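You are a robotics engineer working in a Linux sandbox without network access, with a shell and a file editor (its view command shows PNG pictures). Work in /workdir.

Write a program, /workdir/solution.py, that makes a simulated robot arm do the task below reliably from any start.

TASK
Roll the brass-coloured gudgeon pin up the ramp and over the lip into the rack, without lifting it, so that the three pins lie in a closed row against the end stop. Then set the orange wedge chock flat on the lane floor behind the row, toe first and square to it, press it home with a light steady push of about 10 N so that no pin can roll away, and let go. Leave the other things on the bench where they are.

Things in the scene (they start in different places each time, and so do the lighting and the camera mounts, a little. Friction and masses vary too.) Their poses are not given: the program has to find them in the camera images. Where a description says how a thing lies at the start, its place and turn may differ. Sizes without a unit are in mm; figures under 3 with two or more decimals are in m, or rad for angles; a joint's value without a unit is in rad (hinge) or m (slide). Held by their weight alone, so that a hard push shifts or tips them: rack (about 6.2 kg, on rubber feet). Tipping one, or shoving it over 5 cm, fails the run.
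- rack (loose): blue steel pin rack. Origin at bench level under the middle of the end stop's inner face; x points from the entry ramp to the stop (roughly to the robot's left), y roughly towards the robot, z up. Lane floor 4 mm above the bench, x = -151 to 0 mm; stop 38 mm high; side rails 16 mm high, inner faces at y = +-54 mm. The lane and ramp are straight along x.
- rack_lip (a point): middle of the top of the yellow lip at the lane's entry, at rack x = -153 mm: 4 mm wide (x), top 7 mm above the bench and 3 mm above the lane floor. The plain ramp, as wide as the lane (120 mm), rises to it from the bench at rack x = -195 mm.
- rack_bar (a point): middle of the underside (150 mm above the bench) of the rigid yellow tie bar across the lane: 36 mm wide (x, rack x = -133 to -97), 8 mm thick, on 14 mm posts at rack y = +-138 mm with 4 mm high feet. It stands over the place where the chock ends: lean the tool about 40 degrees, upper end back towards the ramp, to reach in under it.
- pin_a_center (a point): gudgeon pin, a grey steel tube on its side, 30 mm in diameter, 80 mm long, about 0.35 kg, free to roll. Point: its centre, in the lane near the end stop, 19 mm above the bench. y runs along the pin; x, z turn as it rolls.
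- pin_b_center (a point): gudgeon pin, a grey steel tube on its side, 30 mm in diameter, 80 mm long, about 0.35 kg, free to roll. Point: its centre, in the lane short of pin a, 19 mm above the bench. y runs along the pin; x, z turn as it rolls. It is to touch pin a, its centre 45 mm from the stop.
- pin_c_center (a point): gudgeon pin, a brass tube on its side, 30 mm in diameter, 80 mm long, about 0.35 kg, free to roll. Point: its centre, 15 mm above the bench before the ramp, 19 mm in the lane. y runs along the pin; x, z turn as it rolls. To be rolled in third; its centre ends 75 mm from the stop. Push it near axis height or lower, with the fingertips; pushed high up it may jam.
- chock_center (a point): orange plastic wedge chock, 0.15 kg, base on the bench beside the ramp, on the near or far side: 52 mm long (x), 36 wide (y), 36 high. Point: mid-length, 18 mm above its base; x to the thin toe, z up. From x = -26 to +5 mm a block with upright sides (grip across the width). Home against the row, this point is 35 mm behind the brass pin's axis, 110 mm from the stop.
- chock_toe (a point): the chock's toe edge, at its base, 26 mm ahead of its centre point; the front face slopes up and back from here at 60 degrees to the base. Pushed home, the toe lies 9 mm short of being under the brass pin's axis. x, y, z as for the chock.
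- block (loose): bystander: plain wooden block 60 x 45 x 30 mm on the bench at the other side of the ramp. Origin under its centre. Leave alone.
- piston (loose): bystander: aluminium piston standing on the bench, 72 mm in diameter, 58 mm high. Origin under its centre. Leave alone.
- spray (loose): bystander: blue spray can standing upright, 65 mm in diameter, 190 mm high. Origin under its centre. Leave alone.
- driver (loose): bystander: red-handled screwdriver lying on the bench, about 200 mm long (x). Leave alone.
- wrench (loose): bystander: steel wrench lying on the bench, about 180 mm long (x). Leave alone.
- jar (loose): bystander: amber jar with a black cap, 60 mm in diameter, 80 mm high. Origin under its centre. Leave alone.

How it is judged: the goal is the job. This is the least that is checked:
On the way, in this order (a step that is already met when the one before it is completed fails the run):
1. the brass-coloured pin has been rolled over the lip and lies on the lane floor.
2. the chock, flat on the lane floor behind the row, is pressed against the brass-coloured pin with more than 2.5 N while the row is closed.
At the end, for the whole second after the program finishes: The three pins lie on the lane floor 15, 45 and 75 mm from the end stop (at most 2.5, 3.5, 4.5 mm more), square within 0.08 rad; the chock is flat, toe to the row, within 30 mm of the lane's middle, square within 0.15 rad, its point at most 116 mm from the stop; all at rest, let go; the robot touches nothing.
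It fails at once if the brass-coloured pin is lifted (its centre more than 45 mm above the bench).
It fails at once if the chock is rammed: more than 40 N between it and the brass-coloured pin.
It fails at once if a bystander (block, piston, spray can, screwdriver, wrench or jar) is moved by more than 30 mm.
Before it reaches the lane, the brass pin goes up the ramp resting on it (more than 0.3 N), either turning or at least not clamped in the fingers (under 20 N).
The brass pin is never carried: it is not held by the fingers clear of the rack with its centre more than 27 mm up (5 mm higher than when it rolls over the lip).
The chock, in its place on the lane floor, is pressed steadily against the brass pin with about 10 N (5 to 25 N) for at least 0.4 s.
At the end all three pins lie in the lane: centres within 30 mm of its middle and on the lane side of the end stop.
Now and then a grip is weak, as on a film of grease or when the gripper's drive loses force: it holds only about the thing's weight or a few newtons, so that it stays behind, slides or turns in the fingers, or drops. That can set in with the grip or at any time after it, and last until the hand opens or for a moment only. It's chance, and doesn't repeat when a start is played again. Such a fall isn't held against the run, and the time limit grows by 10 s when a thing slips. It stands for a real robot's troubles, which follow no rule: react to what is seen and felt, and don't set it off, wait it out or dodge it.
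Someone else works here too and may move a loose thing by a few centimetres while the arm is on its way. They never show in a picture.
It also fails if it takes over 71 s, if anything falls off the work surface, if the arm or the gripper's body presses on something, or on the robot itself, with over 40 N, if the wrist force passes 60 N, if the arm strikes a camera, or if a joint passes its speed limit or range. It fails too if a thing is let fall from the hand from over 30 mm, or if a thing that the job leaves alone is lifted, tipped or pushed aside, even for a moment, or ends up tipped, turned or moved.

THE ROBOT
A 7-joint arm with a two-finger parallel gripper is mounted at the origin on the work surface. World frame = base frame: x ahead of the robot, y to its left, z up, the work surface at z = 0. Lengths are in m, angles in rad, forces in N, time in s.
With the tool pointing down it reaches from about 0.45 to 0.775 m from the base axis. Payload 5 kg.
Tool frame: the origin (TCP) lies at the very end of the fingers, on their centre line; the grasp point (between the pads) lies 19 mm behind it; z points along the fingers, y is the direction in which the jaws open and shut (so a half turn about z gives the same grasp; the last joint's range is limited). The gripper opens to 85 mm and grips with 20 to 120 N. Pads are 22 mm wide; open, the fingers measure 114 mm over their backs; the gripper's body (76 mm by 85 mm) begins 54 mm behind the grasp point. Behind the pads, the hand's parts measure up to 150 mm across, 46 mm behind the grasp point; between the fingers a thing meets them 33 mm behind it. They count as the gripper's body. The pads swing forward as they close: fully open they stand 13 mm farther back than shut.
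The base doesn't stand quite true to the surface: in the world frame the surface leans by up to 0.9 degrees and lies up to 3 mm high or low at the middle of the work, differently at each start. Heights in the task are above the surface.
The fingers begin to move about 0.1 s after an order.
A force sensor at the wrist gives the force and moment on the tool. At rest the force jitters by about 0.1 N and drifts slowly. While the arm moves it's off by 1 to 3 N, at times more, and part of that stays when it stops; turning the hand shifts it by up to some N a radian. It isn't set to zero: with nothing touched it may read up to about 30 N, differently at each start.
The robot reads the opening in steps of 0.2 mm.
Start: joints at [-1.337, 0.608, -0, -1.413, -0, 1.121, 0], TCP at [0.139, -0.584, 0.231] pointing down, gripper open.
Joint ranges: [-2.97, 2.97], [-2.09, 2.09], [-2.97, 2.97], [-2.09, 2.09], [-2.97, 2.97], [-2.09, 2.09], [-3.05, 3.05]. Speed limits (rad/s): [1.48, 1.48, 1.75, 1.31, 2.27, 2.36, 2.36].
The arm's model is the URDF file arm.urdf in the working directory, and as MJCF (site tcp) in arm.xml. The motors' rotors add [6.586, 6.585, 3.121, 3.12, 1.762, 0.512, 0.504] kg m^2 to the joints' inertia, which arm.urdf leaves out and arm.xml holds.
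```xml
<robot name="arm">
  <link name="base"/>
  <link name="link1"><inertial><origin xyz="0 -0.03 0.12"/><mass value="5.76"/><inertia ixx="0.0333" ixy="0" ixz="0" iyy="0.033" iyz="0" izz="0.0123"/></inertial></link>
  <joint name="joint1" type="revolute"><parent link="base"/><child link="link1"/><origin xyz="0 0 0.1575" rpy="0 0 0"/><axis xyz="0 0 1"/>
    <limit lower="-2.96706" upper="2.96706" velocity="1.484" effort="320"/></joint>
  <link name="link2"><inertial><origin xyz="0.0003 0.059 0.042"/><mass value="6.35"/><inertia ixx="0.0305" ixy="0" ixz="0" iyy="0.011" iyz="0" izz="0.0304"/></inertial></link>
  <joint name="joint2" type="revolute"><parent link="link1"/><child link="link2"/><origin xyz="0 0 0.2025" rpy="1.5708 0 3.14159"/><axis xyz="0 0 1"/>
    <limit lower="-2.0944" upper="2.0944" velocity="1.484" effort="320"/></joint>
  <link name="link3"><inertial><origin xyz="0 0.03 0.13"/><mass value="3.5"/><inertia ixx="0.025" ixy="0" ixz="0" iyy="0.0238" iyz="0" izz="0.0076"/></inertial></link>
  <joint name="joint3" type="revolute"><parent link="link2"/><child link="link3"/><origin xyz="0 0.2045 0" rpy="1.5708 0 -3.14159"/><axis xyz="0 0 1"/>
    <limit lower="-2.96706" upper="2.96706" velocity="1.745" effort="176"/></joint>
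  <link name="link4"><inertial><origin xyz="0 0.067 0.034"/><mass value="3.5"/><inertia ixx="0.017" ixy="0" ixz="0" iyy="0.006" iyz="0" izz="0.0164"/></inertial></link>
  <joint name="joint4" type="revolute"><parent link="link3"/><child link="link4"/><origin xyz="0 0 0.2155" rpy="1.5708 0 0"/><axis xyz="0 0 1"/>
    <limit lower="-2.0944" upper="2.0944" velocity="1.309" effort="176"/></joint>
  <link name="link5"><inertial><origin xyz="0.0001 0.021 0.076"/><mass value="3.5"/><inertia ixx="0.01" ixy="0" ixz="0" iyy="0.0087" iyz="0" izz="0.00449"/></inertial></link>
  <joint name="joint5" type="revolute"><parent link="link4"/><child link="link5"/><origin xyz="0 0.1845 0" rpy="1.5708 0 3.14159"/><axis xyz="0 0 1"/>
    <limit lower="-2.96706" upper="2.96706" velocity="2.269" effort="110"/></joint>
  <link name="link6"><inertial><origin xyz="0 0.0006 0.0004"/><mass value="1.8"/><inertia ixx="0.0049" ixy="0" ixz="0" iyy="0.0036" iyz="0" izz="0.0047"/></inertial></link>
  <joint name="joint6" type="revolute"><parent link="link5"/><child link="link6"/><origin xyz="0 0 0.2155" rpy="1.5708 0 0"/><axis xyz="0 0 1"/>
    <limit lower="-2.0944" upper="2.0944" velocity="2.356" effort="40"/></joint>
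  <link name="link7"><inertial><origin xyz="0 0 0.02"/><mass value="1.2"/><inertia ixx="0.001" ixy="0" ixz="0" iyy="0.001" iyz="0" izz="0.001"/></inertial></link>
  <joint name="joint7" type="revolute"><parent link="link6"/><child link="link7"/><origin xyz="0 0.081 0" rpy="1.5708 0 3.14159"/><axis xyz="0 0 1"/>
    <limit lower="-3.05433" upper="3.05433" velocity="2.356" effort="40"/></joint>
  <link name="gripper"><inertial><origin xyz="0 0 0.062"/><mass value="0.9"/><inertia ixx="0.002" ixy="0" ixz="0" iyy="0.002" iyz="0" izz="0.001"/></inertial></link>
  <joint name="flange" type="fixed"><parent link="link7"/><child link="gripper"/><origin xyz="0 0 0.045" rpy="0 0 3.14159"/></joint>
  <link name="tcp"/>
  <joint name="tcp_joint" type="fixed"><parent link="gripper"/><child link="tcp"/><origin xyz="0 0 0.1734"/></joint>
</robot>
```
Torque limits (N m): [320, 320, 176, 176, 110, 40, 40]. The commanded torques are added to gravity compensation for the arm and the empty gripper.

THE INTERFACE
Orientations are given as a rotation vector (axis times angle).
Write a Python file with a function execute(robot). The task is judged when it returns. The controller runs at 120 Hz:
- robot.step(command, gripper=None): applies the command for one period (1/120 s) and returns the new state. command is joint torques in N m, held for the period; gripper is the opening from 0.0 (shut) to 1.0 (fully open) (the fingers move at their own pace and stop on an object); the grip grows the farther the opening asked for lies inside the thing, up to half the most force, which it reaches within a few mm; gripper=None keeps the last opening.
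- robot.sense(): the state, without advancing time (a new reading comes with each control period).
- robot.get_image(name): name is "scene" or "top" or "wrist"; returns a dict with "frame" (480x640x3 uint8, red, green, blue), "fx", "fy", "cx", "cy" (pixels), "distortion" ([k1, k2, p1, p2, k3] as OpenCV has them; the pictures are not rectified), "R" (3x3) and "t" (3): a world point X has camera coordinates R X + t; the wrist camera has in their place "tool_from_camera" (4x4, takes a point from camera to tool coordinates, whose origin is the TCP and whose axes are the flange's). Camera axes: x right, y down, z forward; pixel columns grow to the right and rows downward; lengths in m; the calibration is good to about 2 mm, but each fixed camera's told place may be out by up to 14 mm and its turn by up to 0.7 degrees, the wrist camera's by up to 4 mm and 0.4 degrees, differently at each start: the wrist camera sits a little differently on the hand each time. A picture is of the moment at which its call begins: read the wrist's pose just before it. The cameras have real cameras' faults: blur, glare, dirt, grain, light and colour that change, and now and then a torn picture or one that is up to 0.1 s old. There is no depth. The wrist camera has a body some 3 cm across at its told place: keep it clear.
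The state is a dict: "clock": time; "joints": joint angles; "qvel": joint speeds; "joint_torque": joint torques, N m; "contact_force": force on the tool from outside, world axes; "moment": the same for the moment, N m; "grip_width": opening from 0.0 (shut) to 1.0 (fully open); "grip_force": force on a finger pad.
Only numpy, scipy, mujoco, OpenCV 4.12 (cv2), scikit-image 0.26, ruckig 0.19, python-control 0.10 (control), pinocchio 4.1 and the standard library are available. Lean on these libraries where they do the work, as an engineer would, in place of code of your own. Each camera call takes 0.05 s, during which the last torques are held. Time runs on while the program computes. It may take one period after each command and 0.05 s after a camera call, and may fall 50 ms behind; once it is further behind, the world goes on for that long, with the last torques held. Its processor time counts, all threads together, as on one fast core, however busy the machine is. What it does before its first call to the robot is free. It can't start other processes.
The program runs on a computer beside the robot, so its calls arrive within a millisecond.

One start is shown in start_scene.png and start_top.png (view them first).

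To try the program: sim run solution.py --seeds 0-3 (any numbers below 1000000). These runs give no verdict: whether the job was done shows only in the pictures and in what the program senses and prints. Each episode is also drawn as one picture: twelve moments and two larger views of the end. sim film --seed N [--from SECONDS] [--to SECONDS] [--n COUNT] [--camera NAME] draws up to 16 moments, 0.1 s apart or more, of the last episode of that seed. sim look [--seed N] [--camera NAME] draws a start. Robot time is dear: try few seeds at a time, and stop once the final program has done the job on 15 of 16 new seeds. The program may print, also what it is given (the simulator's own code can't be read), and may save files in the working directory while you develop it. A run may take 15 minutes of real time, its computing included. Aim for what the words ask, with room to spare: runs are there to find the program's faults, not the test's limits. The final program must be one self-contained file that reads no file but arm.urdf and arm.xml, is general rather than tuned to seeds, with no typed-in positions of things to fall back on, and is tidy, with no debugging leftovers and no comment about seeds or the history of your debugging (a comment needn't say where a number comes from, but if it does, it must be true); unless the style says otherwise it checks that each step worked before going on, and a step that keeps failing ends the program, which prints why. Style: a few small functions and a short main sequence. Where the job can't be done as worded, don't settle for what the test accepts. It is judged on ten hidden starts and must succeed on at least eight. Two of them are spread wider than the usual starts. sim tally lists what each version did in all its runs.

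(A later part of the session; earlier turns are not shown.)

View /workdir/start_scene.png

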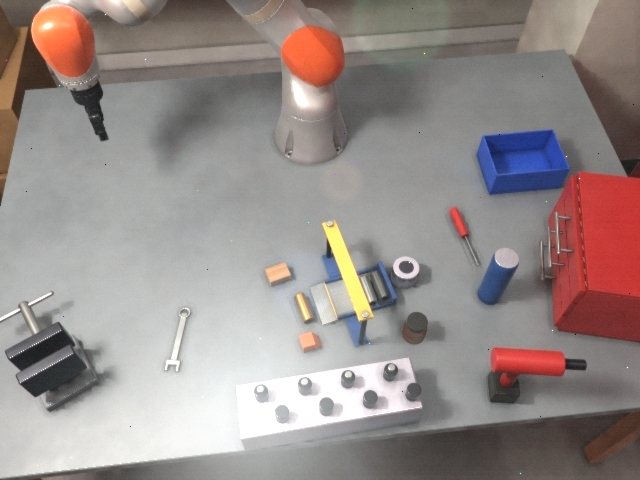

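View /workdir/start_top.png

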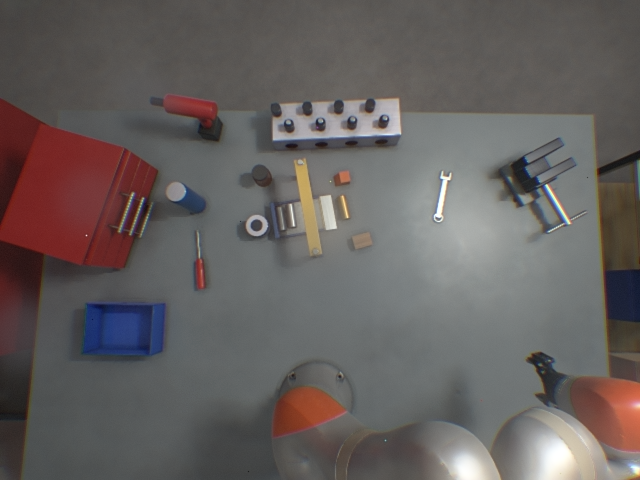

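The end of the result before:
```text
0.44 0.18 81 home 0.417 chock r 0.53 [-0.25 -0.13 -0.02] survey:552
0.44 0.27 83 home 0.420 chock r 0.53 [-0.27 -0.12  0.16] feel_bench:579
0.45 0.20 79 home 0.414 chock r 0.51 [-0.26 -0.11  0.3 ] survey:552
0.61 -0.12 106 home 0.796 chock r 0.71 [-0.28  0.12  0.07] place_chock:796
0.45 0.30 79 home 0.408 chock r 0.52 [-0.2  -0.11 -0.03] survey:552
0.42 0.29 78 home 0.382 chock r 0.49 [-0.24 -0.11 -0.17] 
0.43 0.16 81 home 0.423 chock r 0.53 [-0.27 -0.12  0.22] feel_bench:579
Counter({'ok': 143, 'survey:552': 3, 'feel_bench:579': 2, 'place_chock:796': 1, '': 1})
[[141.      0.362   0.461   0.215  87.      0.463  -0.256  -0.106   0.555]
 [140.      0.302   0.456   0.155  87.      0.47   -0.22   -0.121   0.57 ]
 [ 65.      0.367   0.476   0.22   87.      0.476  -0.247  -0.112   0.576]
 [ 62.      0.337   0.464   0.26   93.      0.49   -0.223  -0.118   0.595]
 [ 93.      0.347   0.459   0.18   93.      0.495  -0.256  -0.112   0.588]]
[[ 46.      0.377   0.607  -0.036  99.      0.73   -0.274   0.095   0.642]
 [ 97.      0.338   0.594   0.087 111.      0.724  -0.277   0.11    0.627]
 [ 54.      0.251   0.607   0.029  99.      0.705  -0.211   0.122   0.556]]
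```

```bash
cd /workdir; sim run dev/run.py --seeds 1001,1002 | grep -v find_bore
```

```text
seed 1001: ran (39.45 s, 0.23 s of it while the program computed)
  peaks (forces smoothed over 0.04 s; joint_speed as a share of its limit): {'wrist_N': 11.93, 'joint_speed': 0.79}
  printed:
      2.3 rack [12.4 -5.2 -7.6] q0.81
     10.5 survey q0.75 [589.7 -73.7  -2.5] [107.52  -0.3    0.28] [-1.8 -1.6 -0. ]
     11.1 find_pin [-224.5   -4.1  -72.7] q0.48
     13.3 bench [-3.41068963]
     14.8 find_pin [-222.    -5.3  -73.7] q0.97
     21.9 row closed with the brass pin felt 75.8 mm from the stop
     23.5 find_chock [-247.9  120.2 -162.3] q1.00
     25.7 find_chock [-247.8  119.6 -178.1] q1.00
     27.2 lean 0.62 width 34.9
     32.9 landed True 0.1
     35.7 chock pressed with 10.0 N, felt 109.0 mm from the stop
     37.7 find_chock [-109.6    0.1   -0.4] q1.00
     37.7 chock seen 109.6 mm from the stop, 0.1 mm off the middle, turned -0.000 rad
     37.7 done
    data/r021_1738.pkl
seed 1002: ran (38.08 s, 0.17 s of it while the program computed)
  peaks (forces smoothed over 0.04 s; joint_speed as a share of its limit): {'wrist_N': 11.51, 'joint_speed': 0.79}
  printed:
      2.6 rack [12.2 10.  14.6] q0.61
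      9.9 survey q0.84 [514.  106.1  -0.2] [94.43 -1.13  0.13] [-0.8 -1.3  3.8]
     10.5 find_pin [-228.7    9.7 -120.8] q0.97
     12.7 bench [-2.59637334]
     14.2 find_pin [-229.5    9.6 -119.5] q0.90
     21.7 row closed with the brass pin felt 75.4 mm from the stop
     23.5 find_chock [-269.9  118.9 -201.3] q1.00
     24.9 find_chock [-268.8  118.4 -213.3] q1.00
     26.4 lean 0.7 width 35.1
     31.9 landed True 0.1
     34.2 chock pressed with 9.6 N, felt 109.0 mm from the stop
     36.3 find_chock [-109.6    0.3   -4.2] q1.00
     36.3 chock seen 109.6 mm from the stop, 0.3 mm off the middle, turned -0.004 rad
     36.3 done
    data/r020_1739.pkl
seed 1001 drawn, picture: /workdir/pics/film_38_1001.png
seed 1002 drawn, picture: /workdir/pics/film_38_1002.png
2 run
```

```bash
cd /workdir; md5sum solution.py; sim run solution.py --seeds 2000-2007 | grep -v drawn
```

```text
f4351926bfe1dab26be546249ba7ca6f  solution.py
seed 2000: ran (42.57 s, 0.33 s of it while the program computed)
  peaks (forces smoothed over 0.04 s; joint_speed as a share of its limit): {'wrist_N': 11.46, 'joint_speed': 0.79}
  printed:
    row closed with the brass pin felt 75.6 mm from the stop
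    chock pressed with 10.4 N, felt 108.8 mm from the stop
    chock seen 109.7 mm from the stop, 0.3 mm off the middle, turned 0.004 rad
    done
seed 2001: ran (38.33 s, 0.05 s of it while the program computed)
  peaks (forces smoothed over 0.04 s; joint_speed as a share of its limit): {'wrist_N': 12.39, 'joint_speed': 0.79}
  printed:
    row closed with the brass pin felt 75.3 mm from the stop
    chock pressed with 10.1 N, felt 109.4 mm from the stop
    chock seen 109.5 mm from the stop, 0.2 mm off the middle, turned -0.005 rad
    done
seed 2002: ran (38.65 s)
  peaks (forces smoothed over 0.04 s; joint_speed as a share of its limit): {'wrist_N': 11.34, 'joint_speed': 0.79}
  printed:
    row closed with the brass pin felt 75.6 mm from the stop
    chock pressed with 10.0 N, felt 109.4 mm from the stop
    chock seen 109.0 mm from the stop, 0.1 mm off the middle, turned -0.011 rad
    done
seed 2003: ran (39.1 s, 0.07 s of it while the program computed)
  peaks (forces smoothed over 0.04 s; joint_speed as a share of its limit): {'wrist_N': 12.05, 'joint_speed': 0.79}
  printed:
    row closed with the brass pin felt 75.5 mm from the stop
    chock pressed with 9.7 N, felt 108.9 mm from the stop
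    chock seen 110.1 mm from the stop, 0.5 mm off the middle, turned -0.001 rad
    done
seed 2004: ran (48.16 s, 0.39 s of it while the program computed)
  peaks (forces smoothed over 0.04 s; joint_speed as a share of its limit): {'wrist_N': 10.93, 'joint_speed': 0.79}
  printed:
    row closed with the brass pin felt 75.4 mm from the stop
    place_chock: the chock did not land flat on the lane floor
    chock pressed with 9.9 N, felt 110.6 mm from the stop
    chock seen 110.3 mm from the stop, 0.2 mm off the middle, turned -0.001 rad
    done
seed 2005: ran (39.5 s, 0.07 s of it while the program computed)
  peaks (forces smoothed over 0.04 s; joint_speed as a share of its limit): {'wrist_N': 11.38, 'joint_speed': 0.79}
  printed:
    row closed with the brass pin felt 75.8 mm from the stop
    chock pressed with 10.0 N, felt 108.8 mm from the stop
    chock seen 110.2 mm from the stop, 0.3 mm off the middle, turned -0.003 rad
    done
seed 2006: ran (37.84 s, 0.07 s of it while the program computed)
  peaks (forces smoothed over 0.04 s; joint_speed as a share of its limit): {'wrist_N': 11.82, 'joint_speed': 0.79}
  printed:
    row closed with the brass pin felt 75.5 mm from the stop
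    chock pressed with 10.2 N, felt 107.7 mm from the stop
    chock seen 107.3 mm from the stop, 0.6 mm off the middle, turned -0.010 rad
    done
seed 2007: ran (38.23 s, 0.07 s of it while the program computed)
  peaks (forces smoothed over 0.04 s; joint_speed as a share of its limit): {'wrist_N': 11.54, 'joint_speed': 0.79}
  printed:
    row closed with the brass pin felt 75.9 mm from the stop
    chock pressed with 10.0 N, felt 108.9 mm from the stop
    chock seen 109.9 mm from the stop, 0.0 mm off the middle, turned -0.004 rad
    done
8 run
```

```bash
cd /workdir; sim run solution.py --seeds 2008-2015 | grep -v drawn; python - <<'E'
import cv2,glob,numpy as np,os
ims=[]
for s in range(2000,2016):
    f=max(glob.glob(f'pics/film_*_{s}.png'),key=os.path.getmtime);i=cv2.imread(f)[675:,:600];i=cv2.resize(i,(480,360),interpolation=cv2.INTER_AREA);cv2.putText(i,str(s),(200,30),0,.8,(0,0,255),2);ims.append(i)
cv2.imwrite('m.png',np.vstack([np.hstack(ims[i:i+4]) for i in range(0,16,4)]))
E
```

View /workdir/m.png

```text
seed 2008: ran (39.08 s, 0.61 s of it while the program computed)
  peaks (forces smoothed over 0.04 s; joint_speed as a share of its limit): {'wrist_N': 11.01, 'joint_speed': 0.79}
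  printed:
    row closed with the brass pin felt 75.7 mm from the stop
    chock pressed with 10.0 N, felt 109.0 mm from the stop
    chock seen 109.3 mm from the stop, 0.5 mm off the middle, turned -0.006 rad
    done
seed 2009: ran (58.62 s, 0.06 s of it while the program computed)
  peaks (forces smoothed over 0.04 s; joint_speed as a share of its limit): {'wrist_N': 11.79, 'joint_speed': 0.79}
  printed:
    row closed with the brass pin felt 75.7 mm from the stop
    place_chock: the chock slipped in the fingers
    place_chock: the chock slipped in the fingers
    chock pressed with 9.8 N, felt 109.6 mm from the stop
    chock seen 109.6 mm from the stop, 0.5 mm off the middle, turned 0.004 rad
    done
seed 2010: ran (38.93 s, 0.06 s of it while the program computed)
  peaks (forces smoothed over 0.04 s; joint_speed as a share of its limit): {'wrist_N': 12.2, 'joint_speed': 0.79}
  printed:
    row closed with the brass pin felt 75.2 mm from the stop
    chock pressed with 10.3 N, felt 109.0 mm from the stop
    chock seen 109.5 mm from the stop, 0.6 mm off the middle, turned 0.012 rad
    done
seed 2011: ran (48.42 s, 0.06 s of it while the program computed)
  peaks (forces smoothed over 0.04 s; joint_speed as a share of its limit): {'wrist_N': 11.79, 'joint_speed': 0.79}
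  printed:
    a grey pin lies lengthwise in the lane: turning it
    row closed with the brass pin felt 75.6 mm from the stop
    chock pressed with 10.4 N, felt 107.5 mm from the stop
    chock seen 109.4 mm from the stop, 0.5 mm off the middle, turned 0.008 rad
    done
seed 2012: ran (44.76 s, 0.05 s of it while the program computed)
  peaks (forces smoothed over 0.04 s; joint_speed as a share of its limit): {'wrist_N': 11.1, 'joint_speed': 0.79}
  printed:
    row closed with the brass pin felt 75.3 mm from the stop
    place_chock: the chock did not land flat on the lane floor
    chock pressed with 10.3 N, felt 109.8 mm from the stop
    chock seen 109.8 mm from the stop, 0.6 mm off the middle, turned 0.002 rad
    done
seed 2013: ran (37.25 s, 0.05 s of it while the program computed)
  peaks (forces smoothed over 0.04 s; joint_speed as a share of its limit): {'wrist_N': 11.78, 'joint_speed': 0.79}
  printed:
    row closed with the brass pin felt 75.8 mm from the stop
    chock pressed with 9.9 N, felt 109.0 mm from the stop
    chock seen 111.0 mm from the stop, 0.4 mm off the middle, turned 0.000 rad
    done
seed 2014: ran (39.76 s, 0.05 s of it while the program computed)
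  peaks (forces smoothed over 0.04 s; joint_speed as a share of its limit): {'wrist_N': 12.23, 'joint_speed': 0.79}
  printed:
    row closed with the brass pin felt 75.6 mm from the stop
    chock pressed with 9.5 N, felt 108.3 mm from the stop
    chock seen 109.9 mm from the stop, 0.3 mm off the middle, turned 0.005 rad
    done
seed 2015: ran (45.35 s, 0.05 s of it while the program computed)
  peaks (forces smoothed over 0.04 s; joint_speed as a share of its limit): {'wrist_N': 11.83, 'joint_speed': 0.79}
  printed:
    row closed with the brass pin felt 75.7 mm from the stop
    place_chock: the chock slipped in the fingers
    chock pressed with 9.9 N, felt 109.8 mm from the stop
    chock seen 109.6 mm from the stop, 0.2 mm off the middle, turned 0.004 rad
    done
8 run
```

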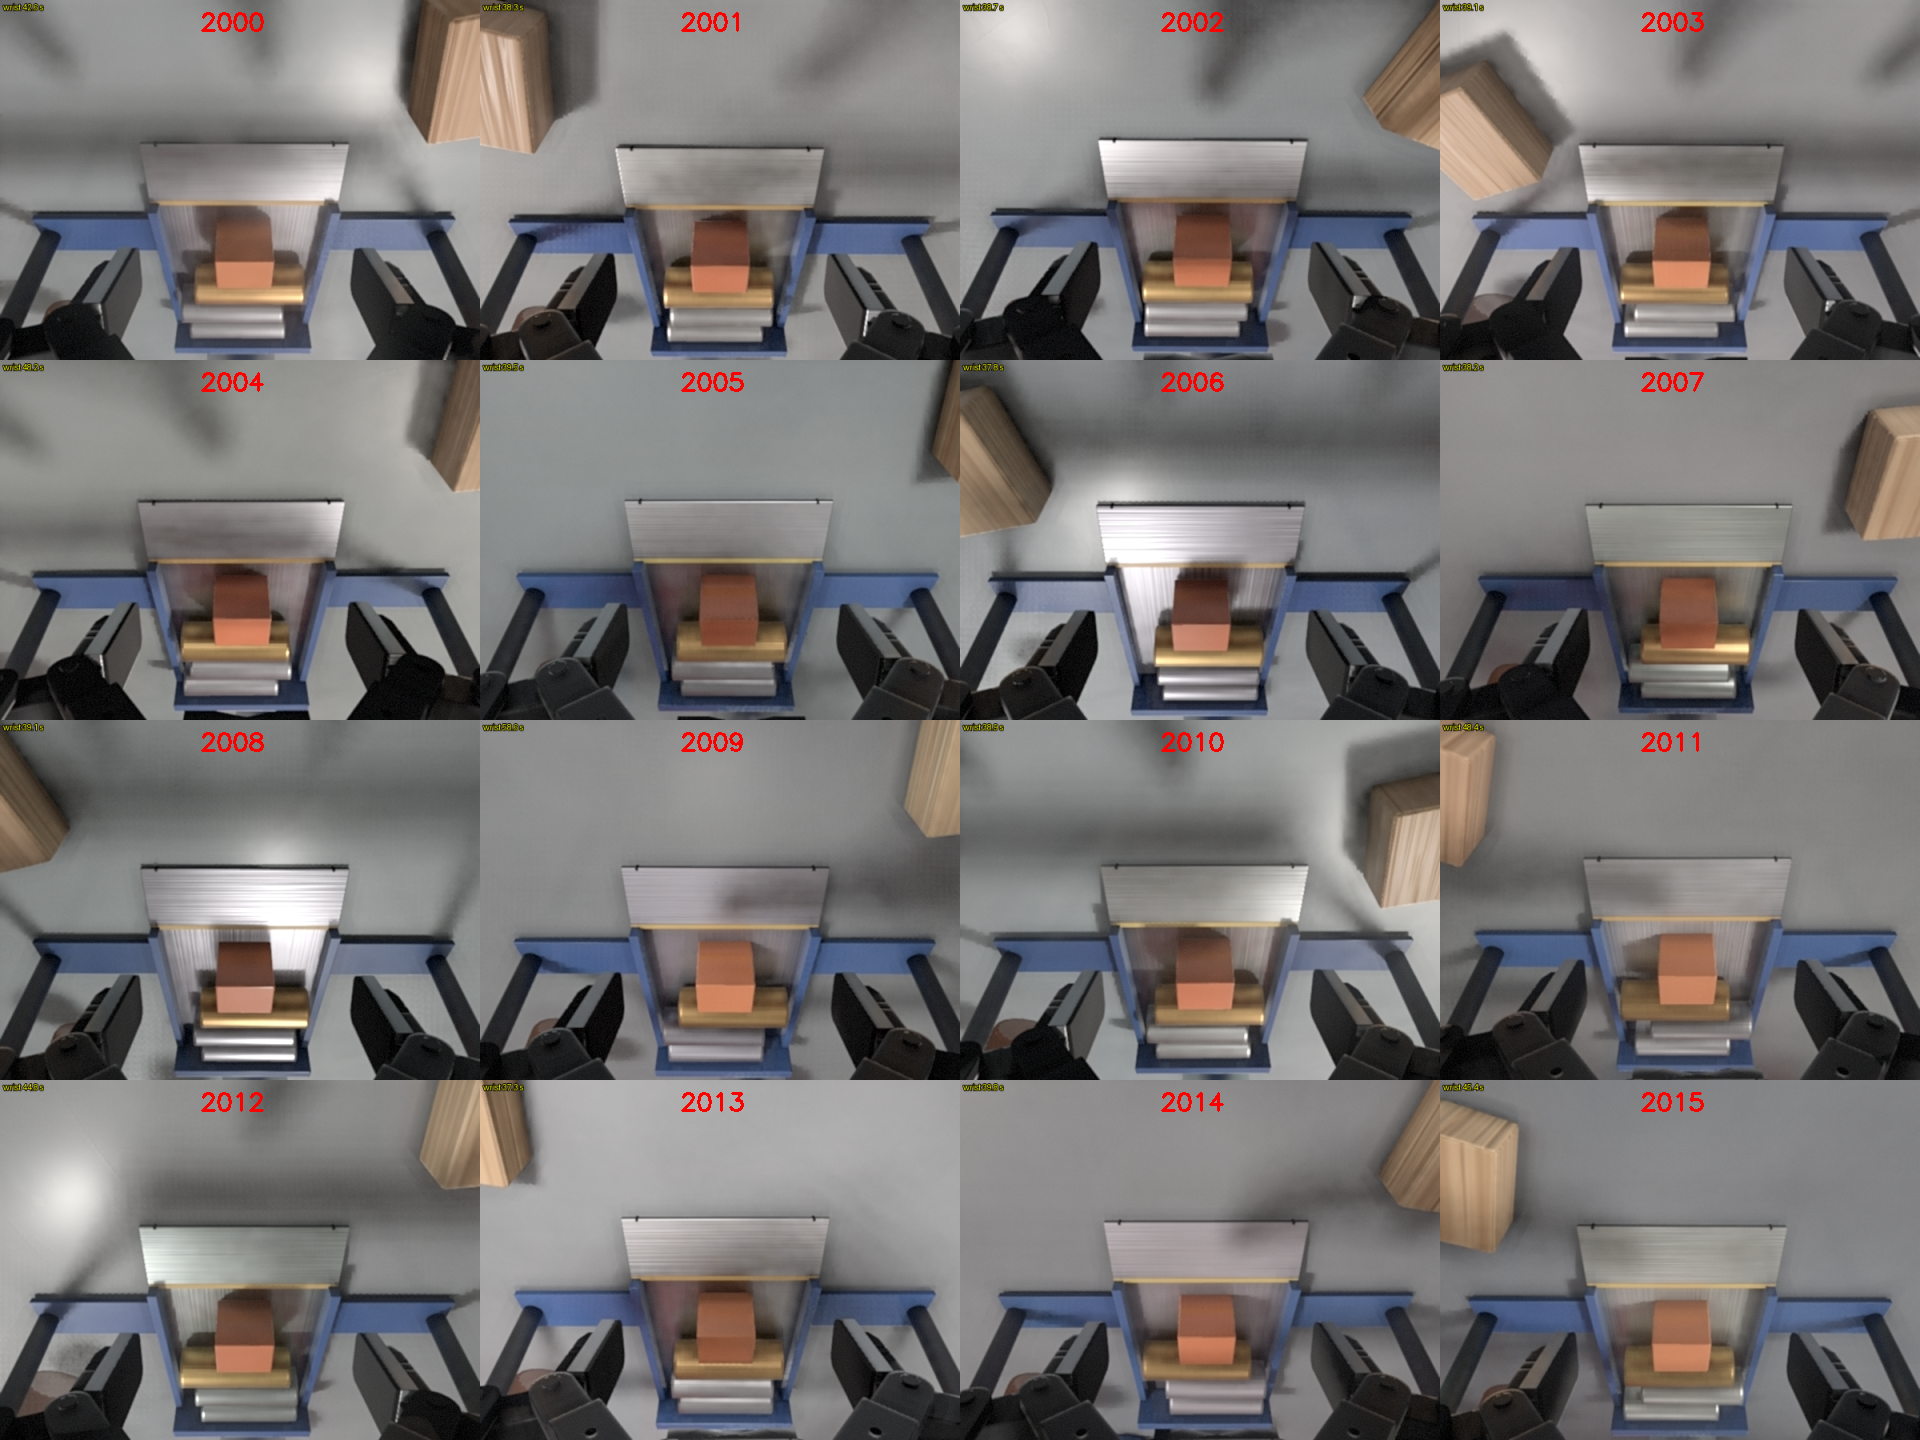

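```bash
cd /workdir; python - <<'E'
import cv2,glob,numpy as np,os
ims=[]
for s in range(2000,2016):
    f=max(glob.glob(f'pics/film_*_{s}.png'),key=os.path.getmtime);i=cv2.imread(f);a=i[:225,:300];b=i[450:675,900:1200]
    g=lambda x:cv2.cvtColor(x,cv2.COLOR_BGR2GRAY)
    ims.append(cv2.resize(np.dstack([g(b),g(b),g(a)])[70:190,70:250],(480,320),interpolation=cv2.INTER_CUBIC))
cv2.imwrite('m.png',np.vstack([np.hstack(ims[i:i+4]) for i in range(0,16,4)]))
E
md5sum solution.py; sim tally solution.py | tail -30; grep -n -i "seed\|debug" solution.py
```

View /workdir/m.png

```text
f4351926bfe1dab26be546249ba7ca6f  solution.py
versions 1-4: 11 runs
version 5, dev/run.py: 1 runs, on seeds 0; peak wrist force 17 N, highest fall 2 mm, largest shift of a thing to be left alone 0 mm
version 6, dev/run.py: 4 runs, on seeds 0,10,14; peak wrist force 21 N, highest fall 2 mm, largest shift of a thing to be left alone 0 mm
version 7, dev/run.py: 4 runs, on seeds 0-2,16; peak wrist force 12 N, highest fall 2 mm, largest shift of a thing to be left alone 0 mm
version 8, dev/run.py: 4 runs, on seeds 2,46,72,123; peak wrist force 12 N, highest fall 2 mm, largest shift of a thing to be left alone 0 mm
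version 9, dev/f_side.py: 1 runs, on seeds 20; peak wrist force 12 N, highest fall 3 mm, largest shift of a thing to be left alone 0 mm
version 10, dev/f_ramp.py: 1 runs, on seeds 21; peak wrist force 12 N, highest fall 2 mm, largest shift of a thing to be left alone 0 mm
version 11, dev/f_lip.py: 1 runs, on seeds 22; peak wrist force 12 N, highest fall 2 mm, largest shift of a thing to be left alone 0 mm
version 12, dev/f_press.py: 2 runs, on seeds 23; peak wrist force 12 N, highest fall 2 mm, largest shift of a thing to be left alone 0 mm
version 13, dev/f_rack.py: 2 runs, on seeds 24; peak wrist force 12 N, highest fall 2 mm, largest shift of a thing to be left alone 0 mm
version 14, solution.py: 4 runs, on seeds 1000-1003; peak wrist force 12 N, highest fall 2 mm, largest shift of a thing to be left alone 0 mm
version 15, dev/run.py: 3 runs, on seeds 1001-1002; peak wrist force 12 N, highest fall 2 mm, largest shift of a thing to be left alone 0 mm
version 16, solution.py as it stands: 16 runs, on seeds 2000-2015; peak wrist force 12 N, highest fall 2 mm, largest shift of a thing to be left alone 0 mm
```

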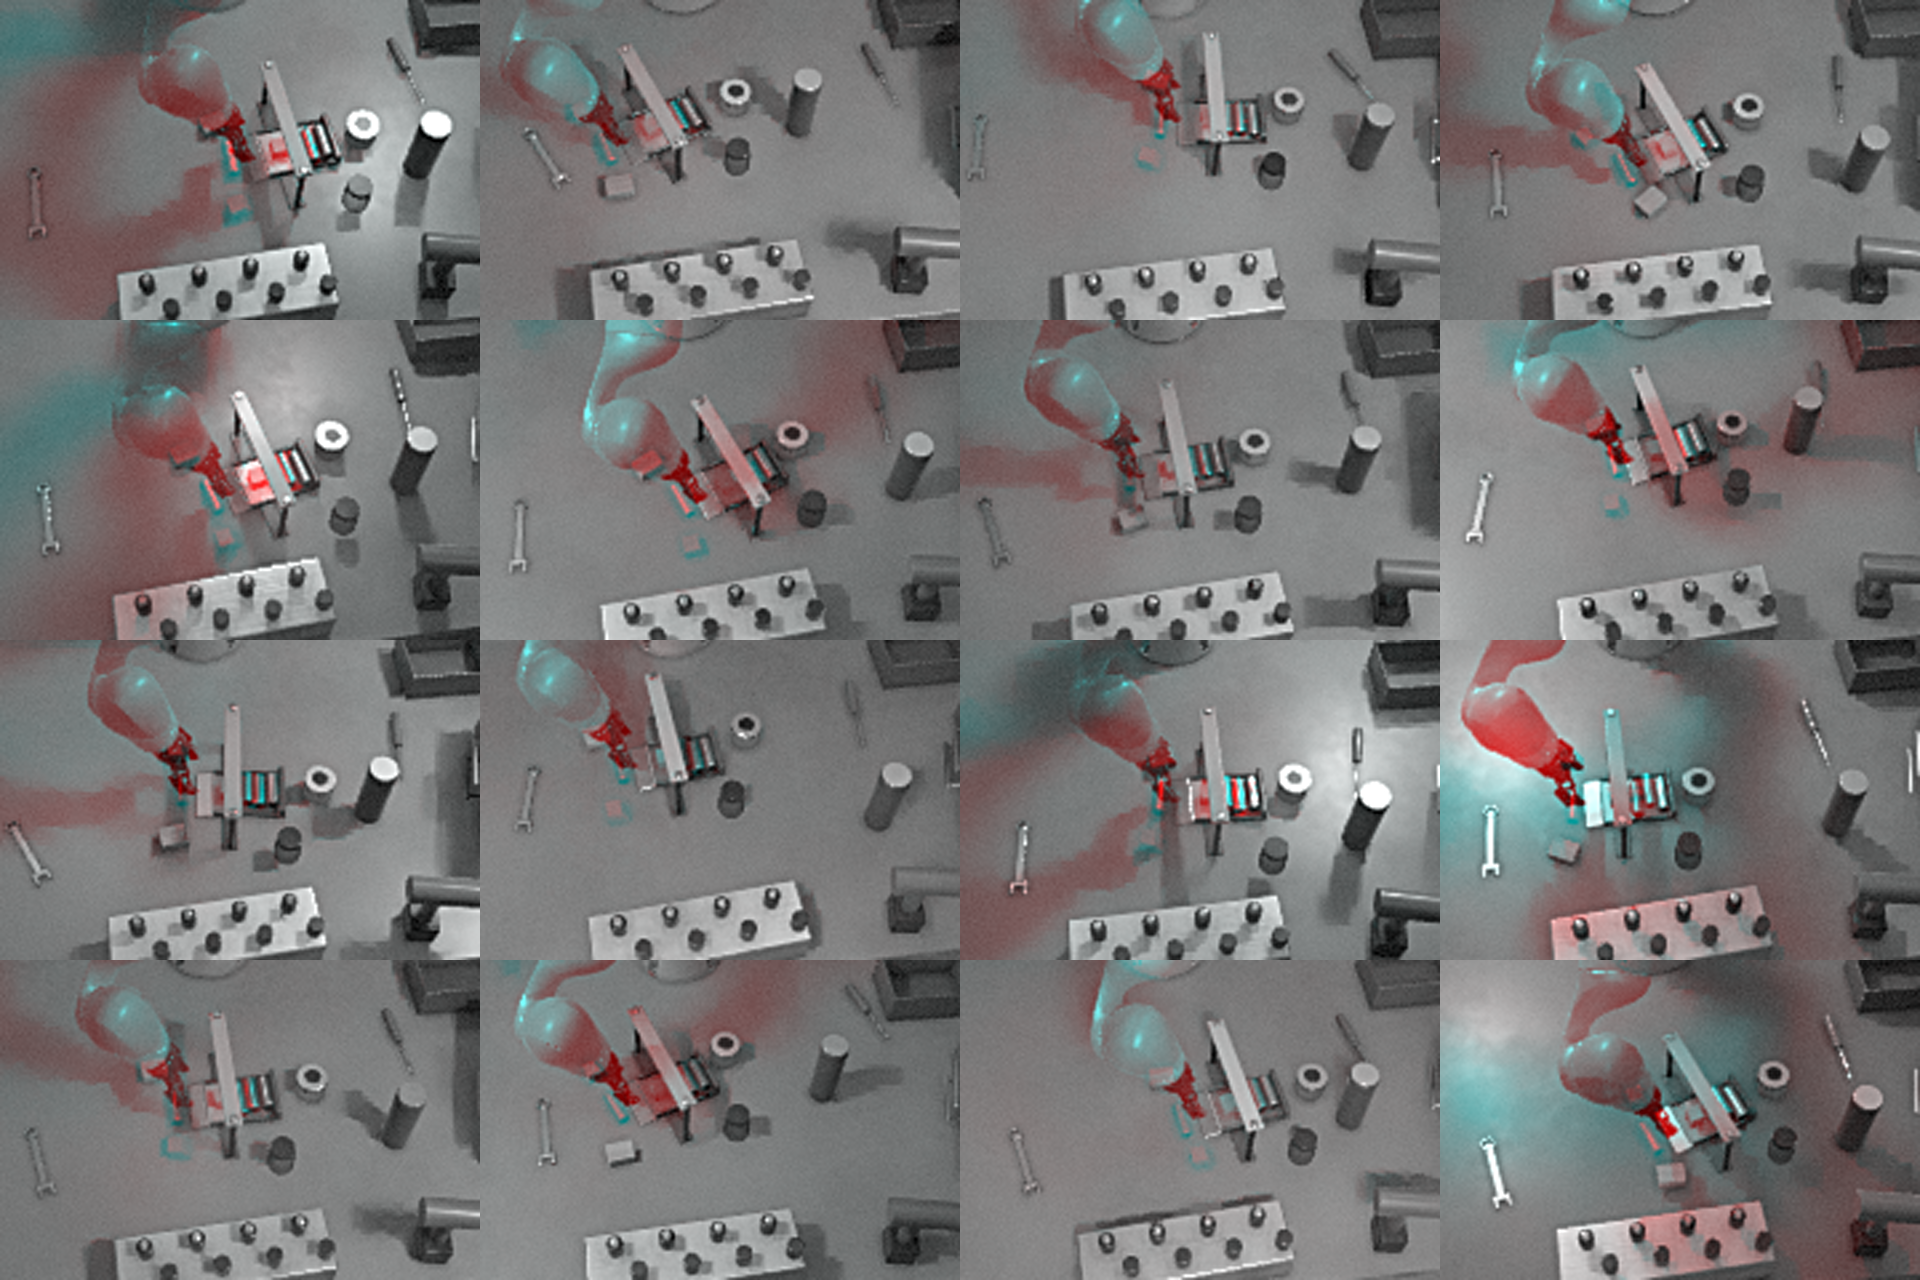

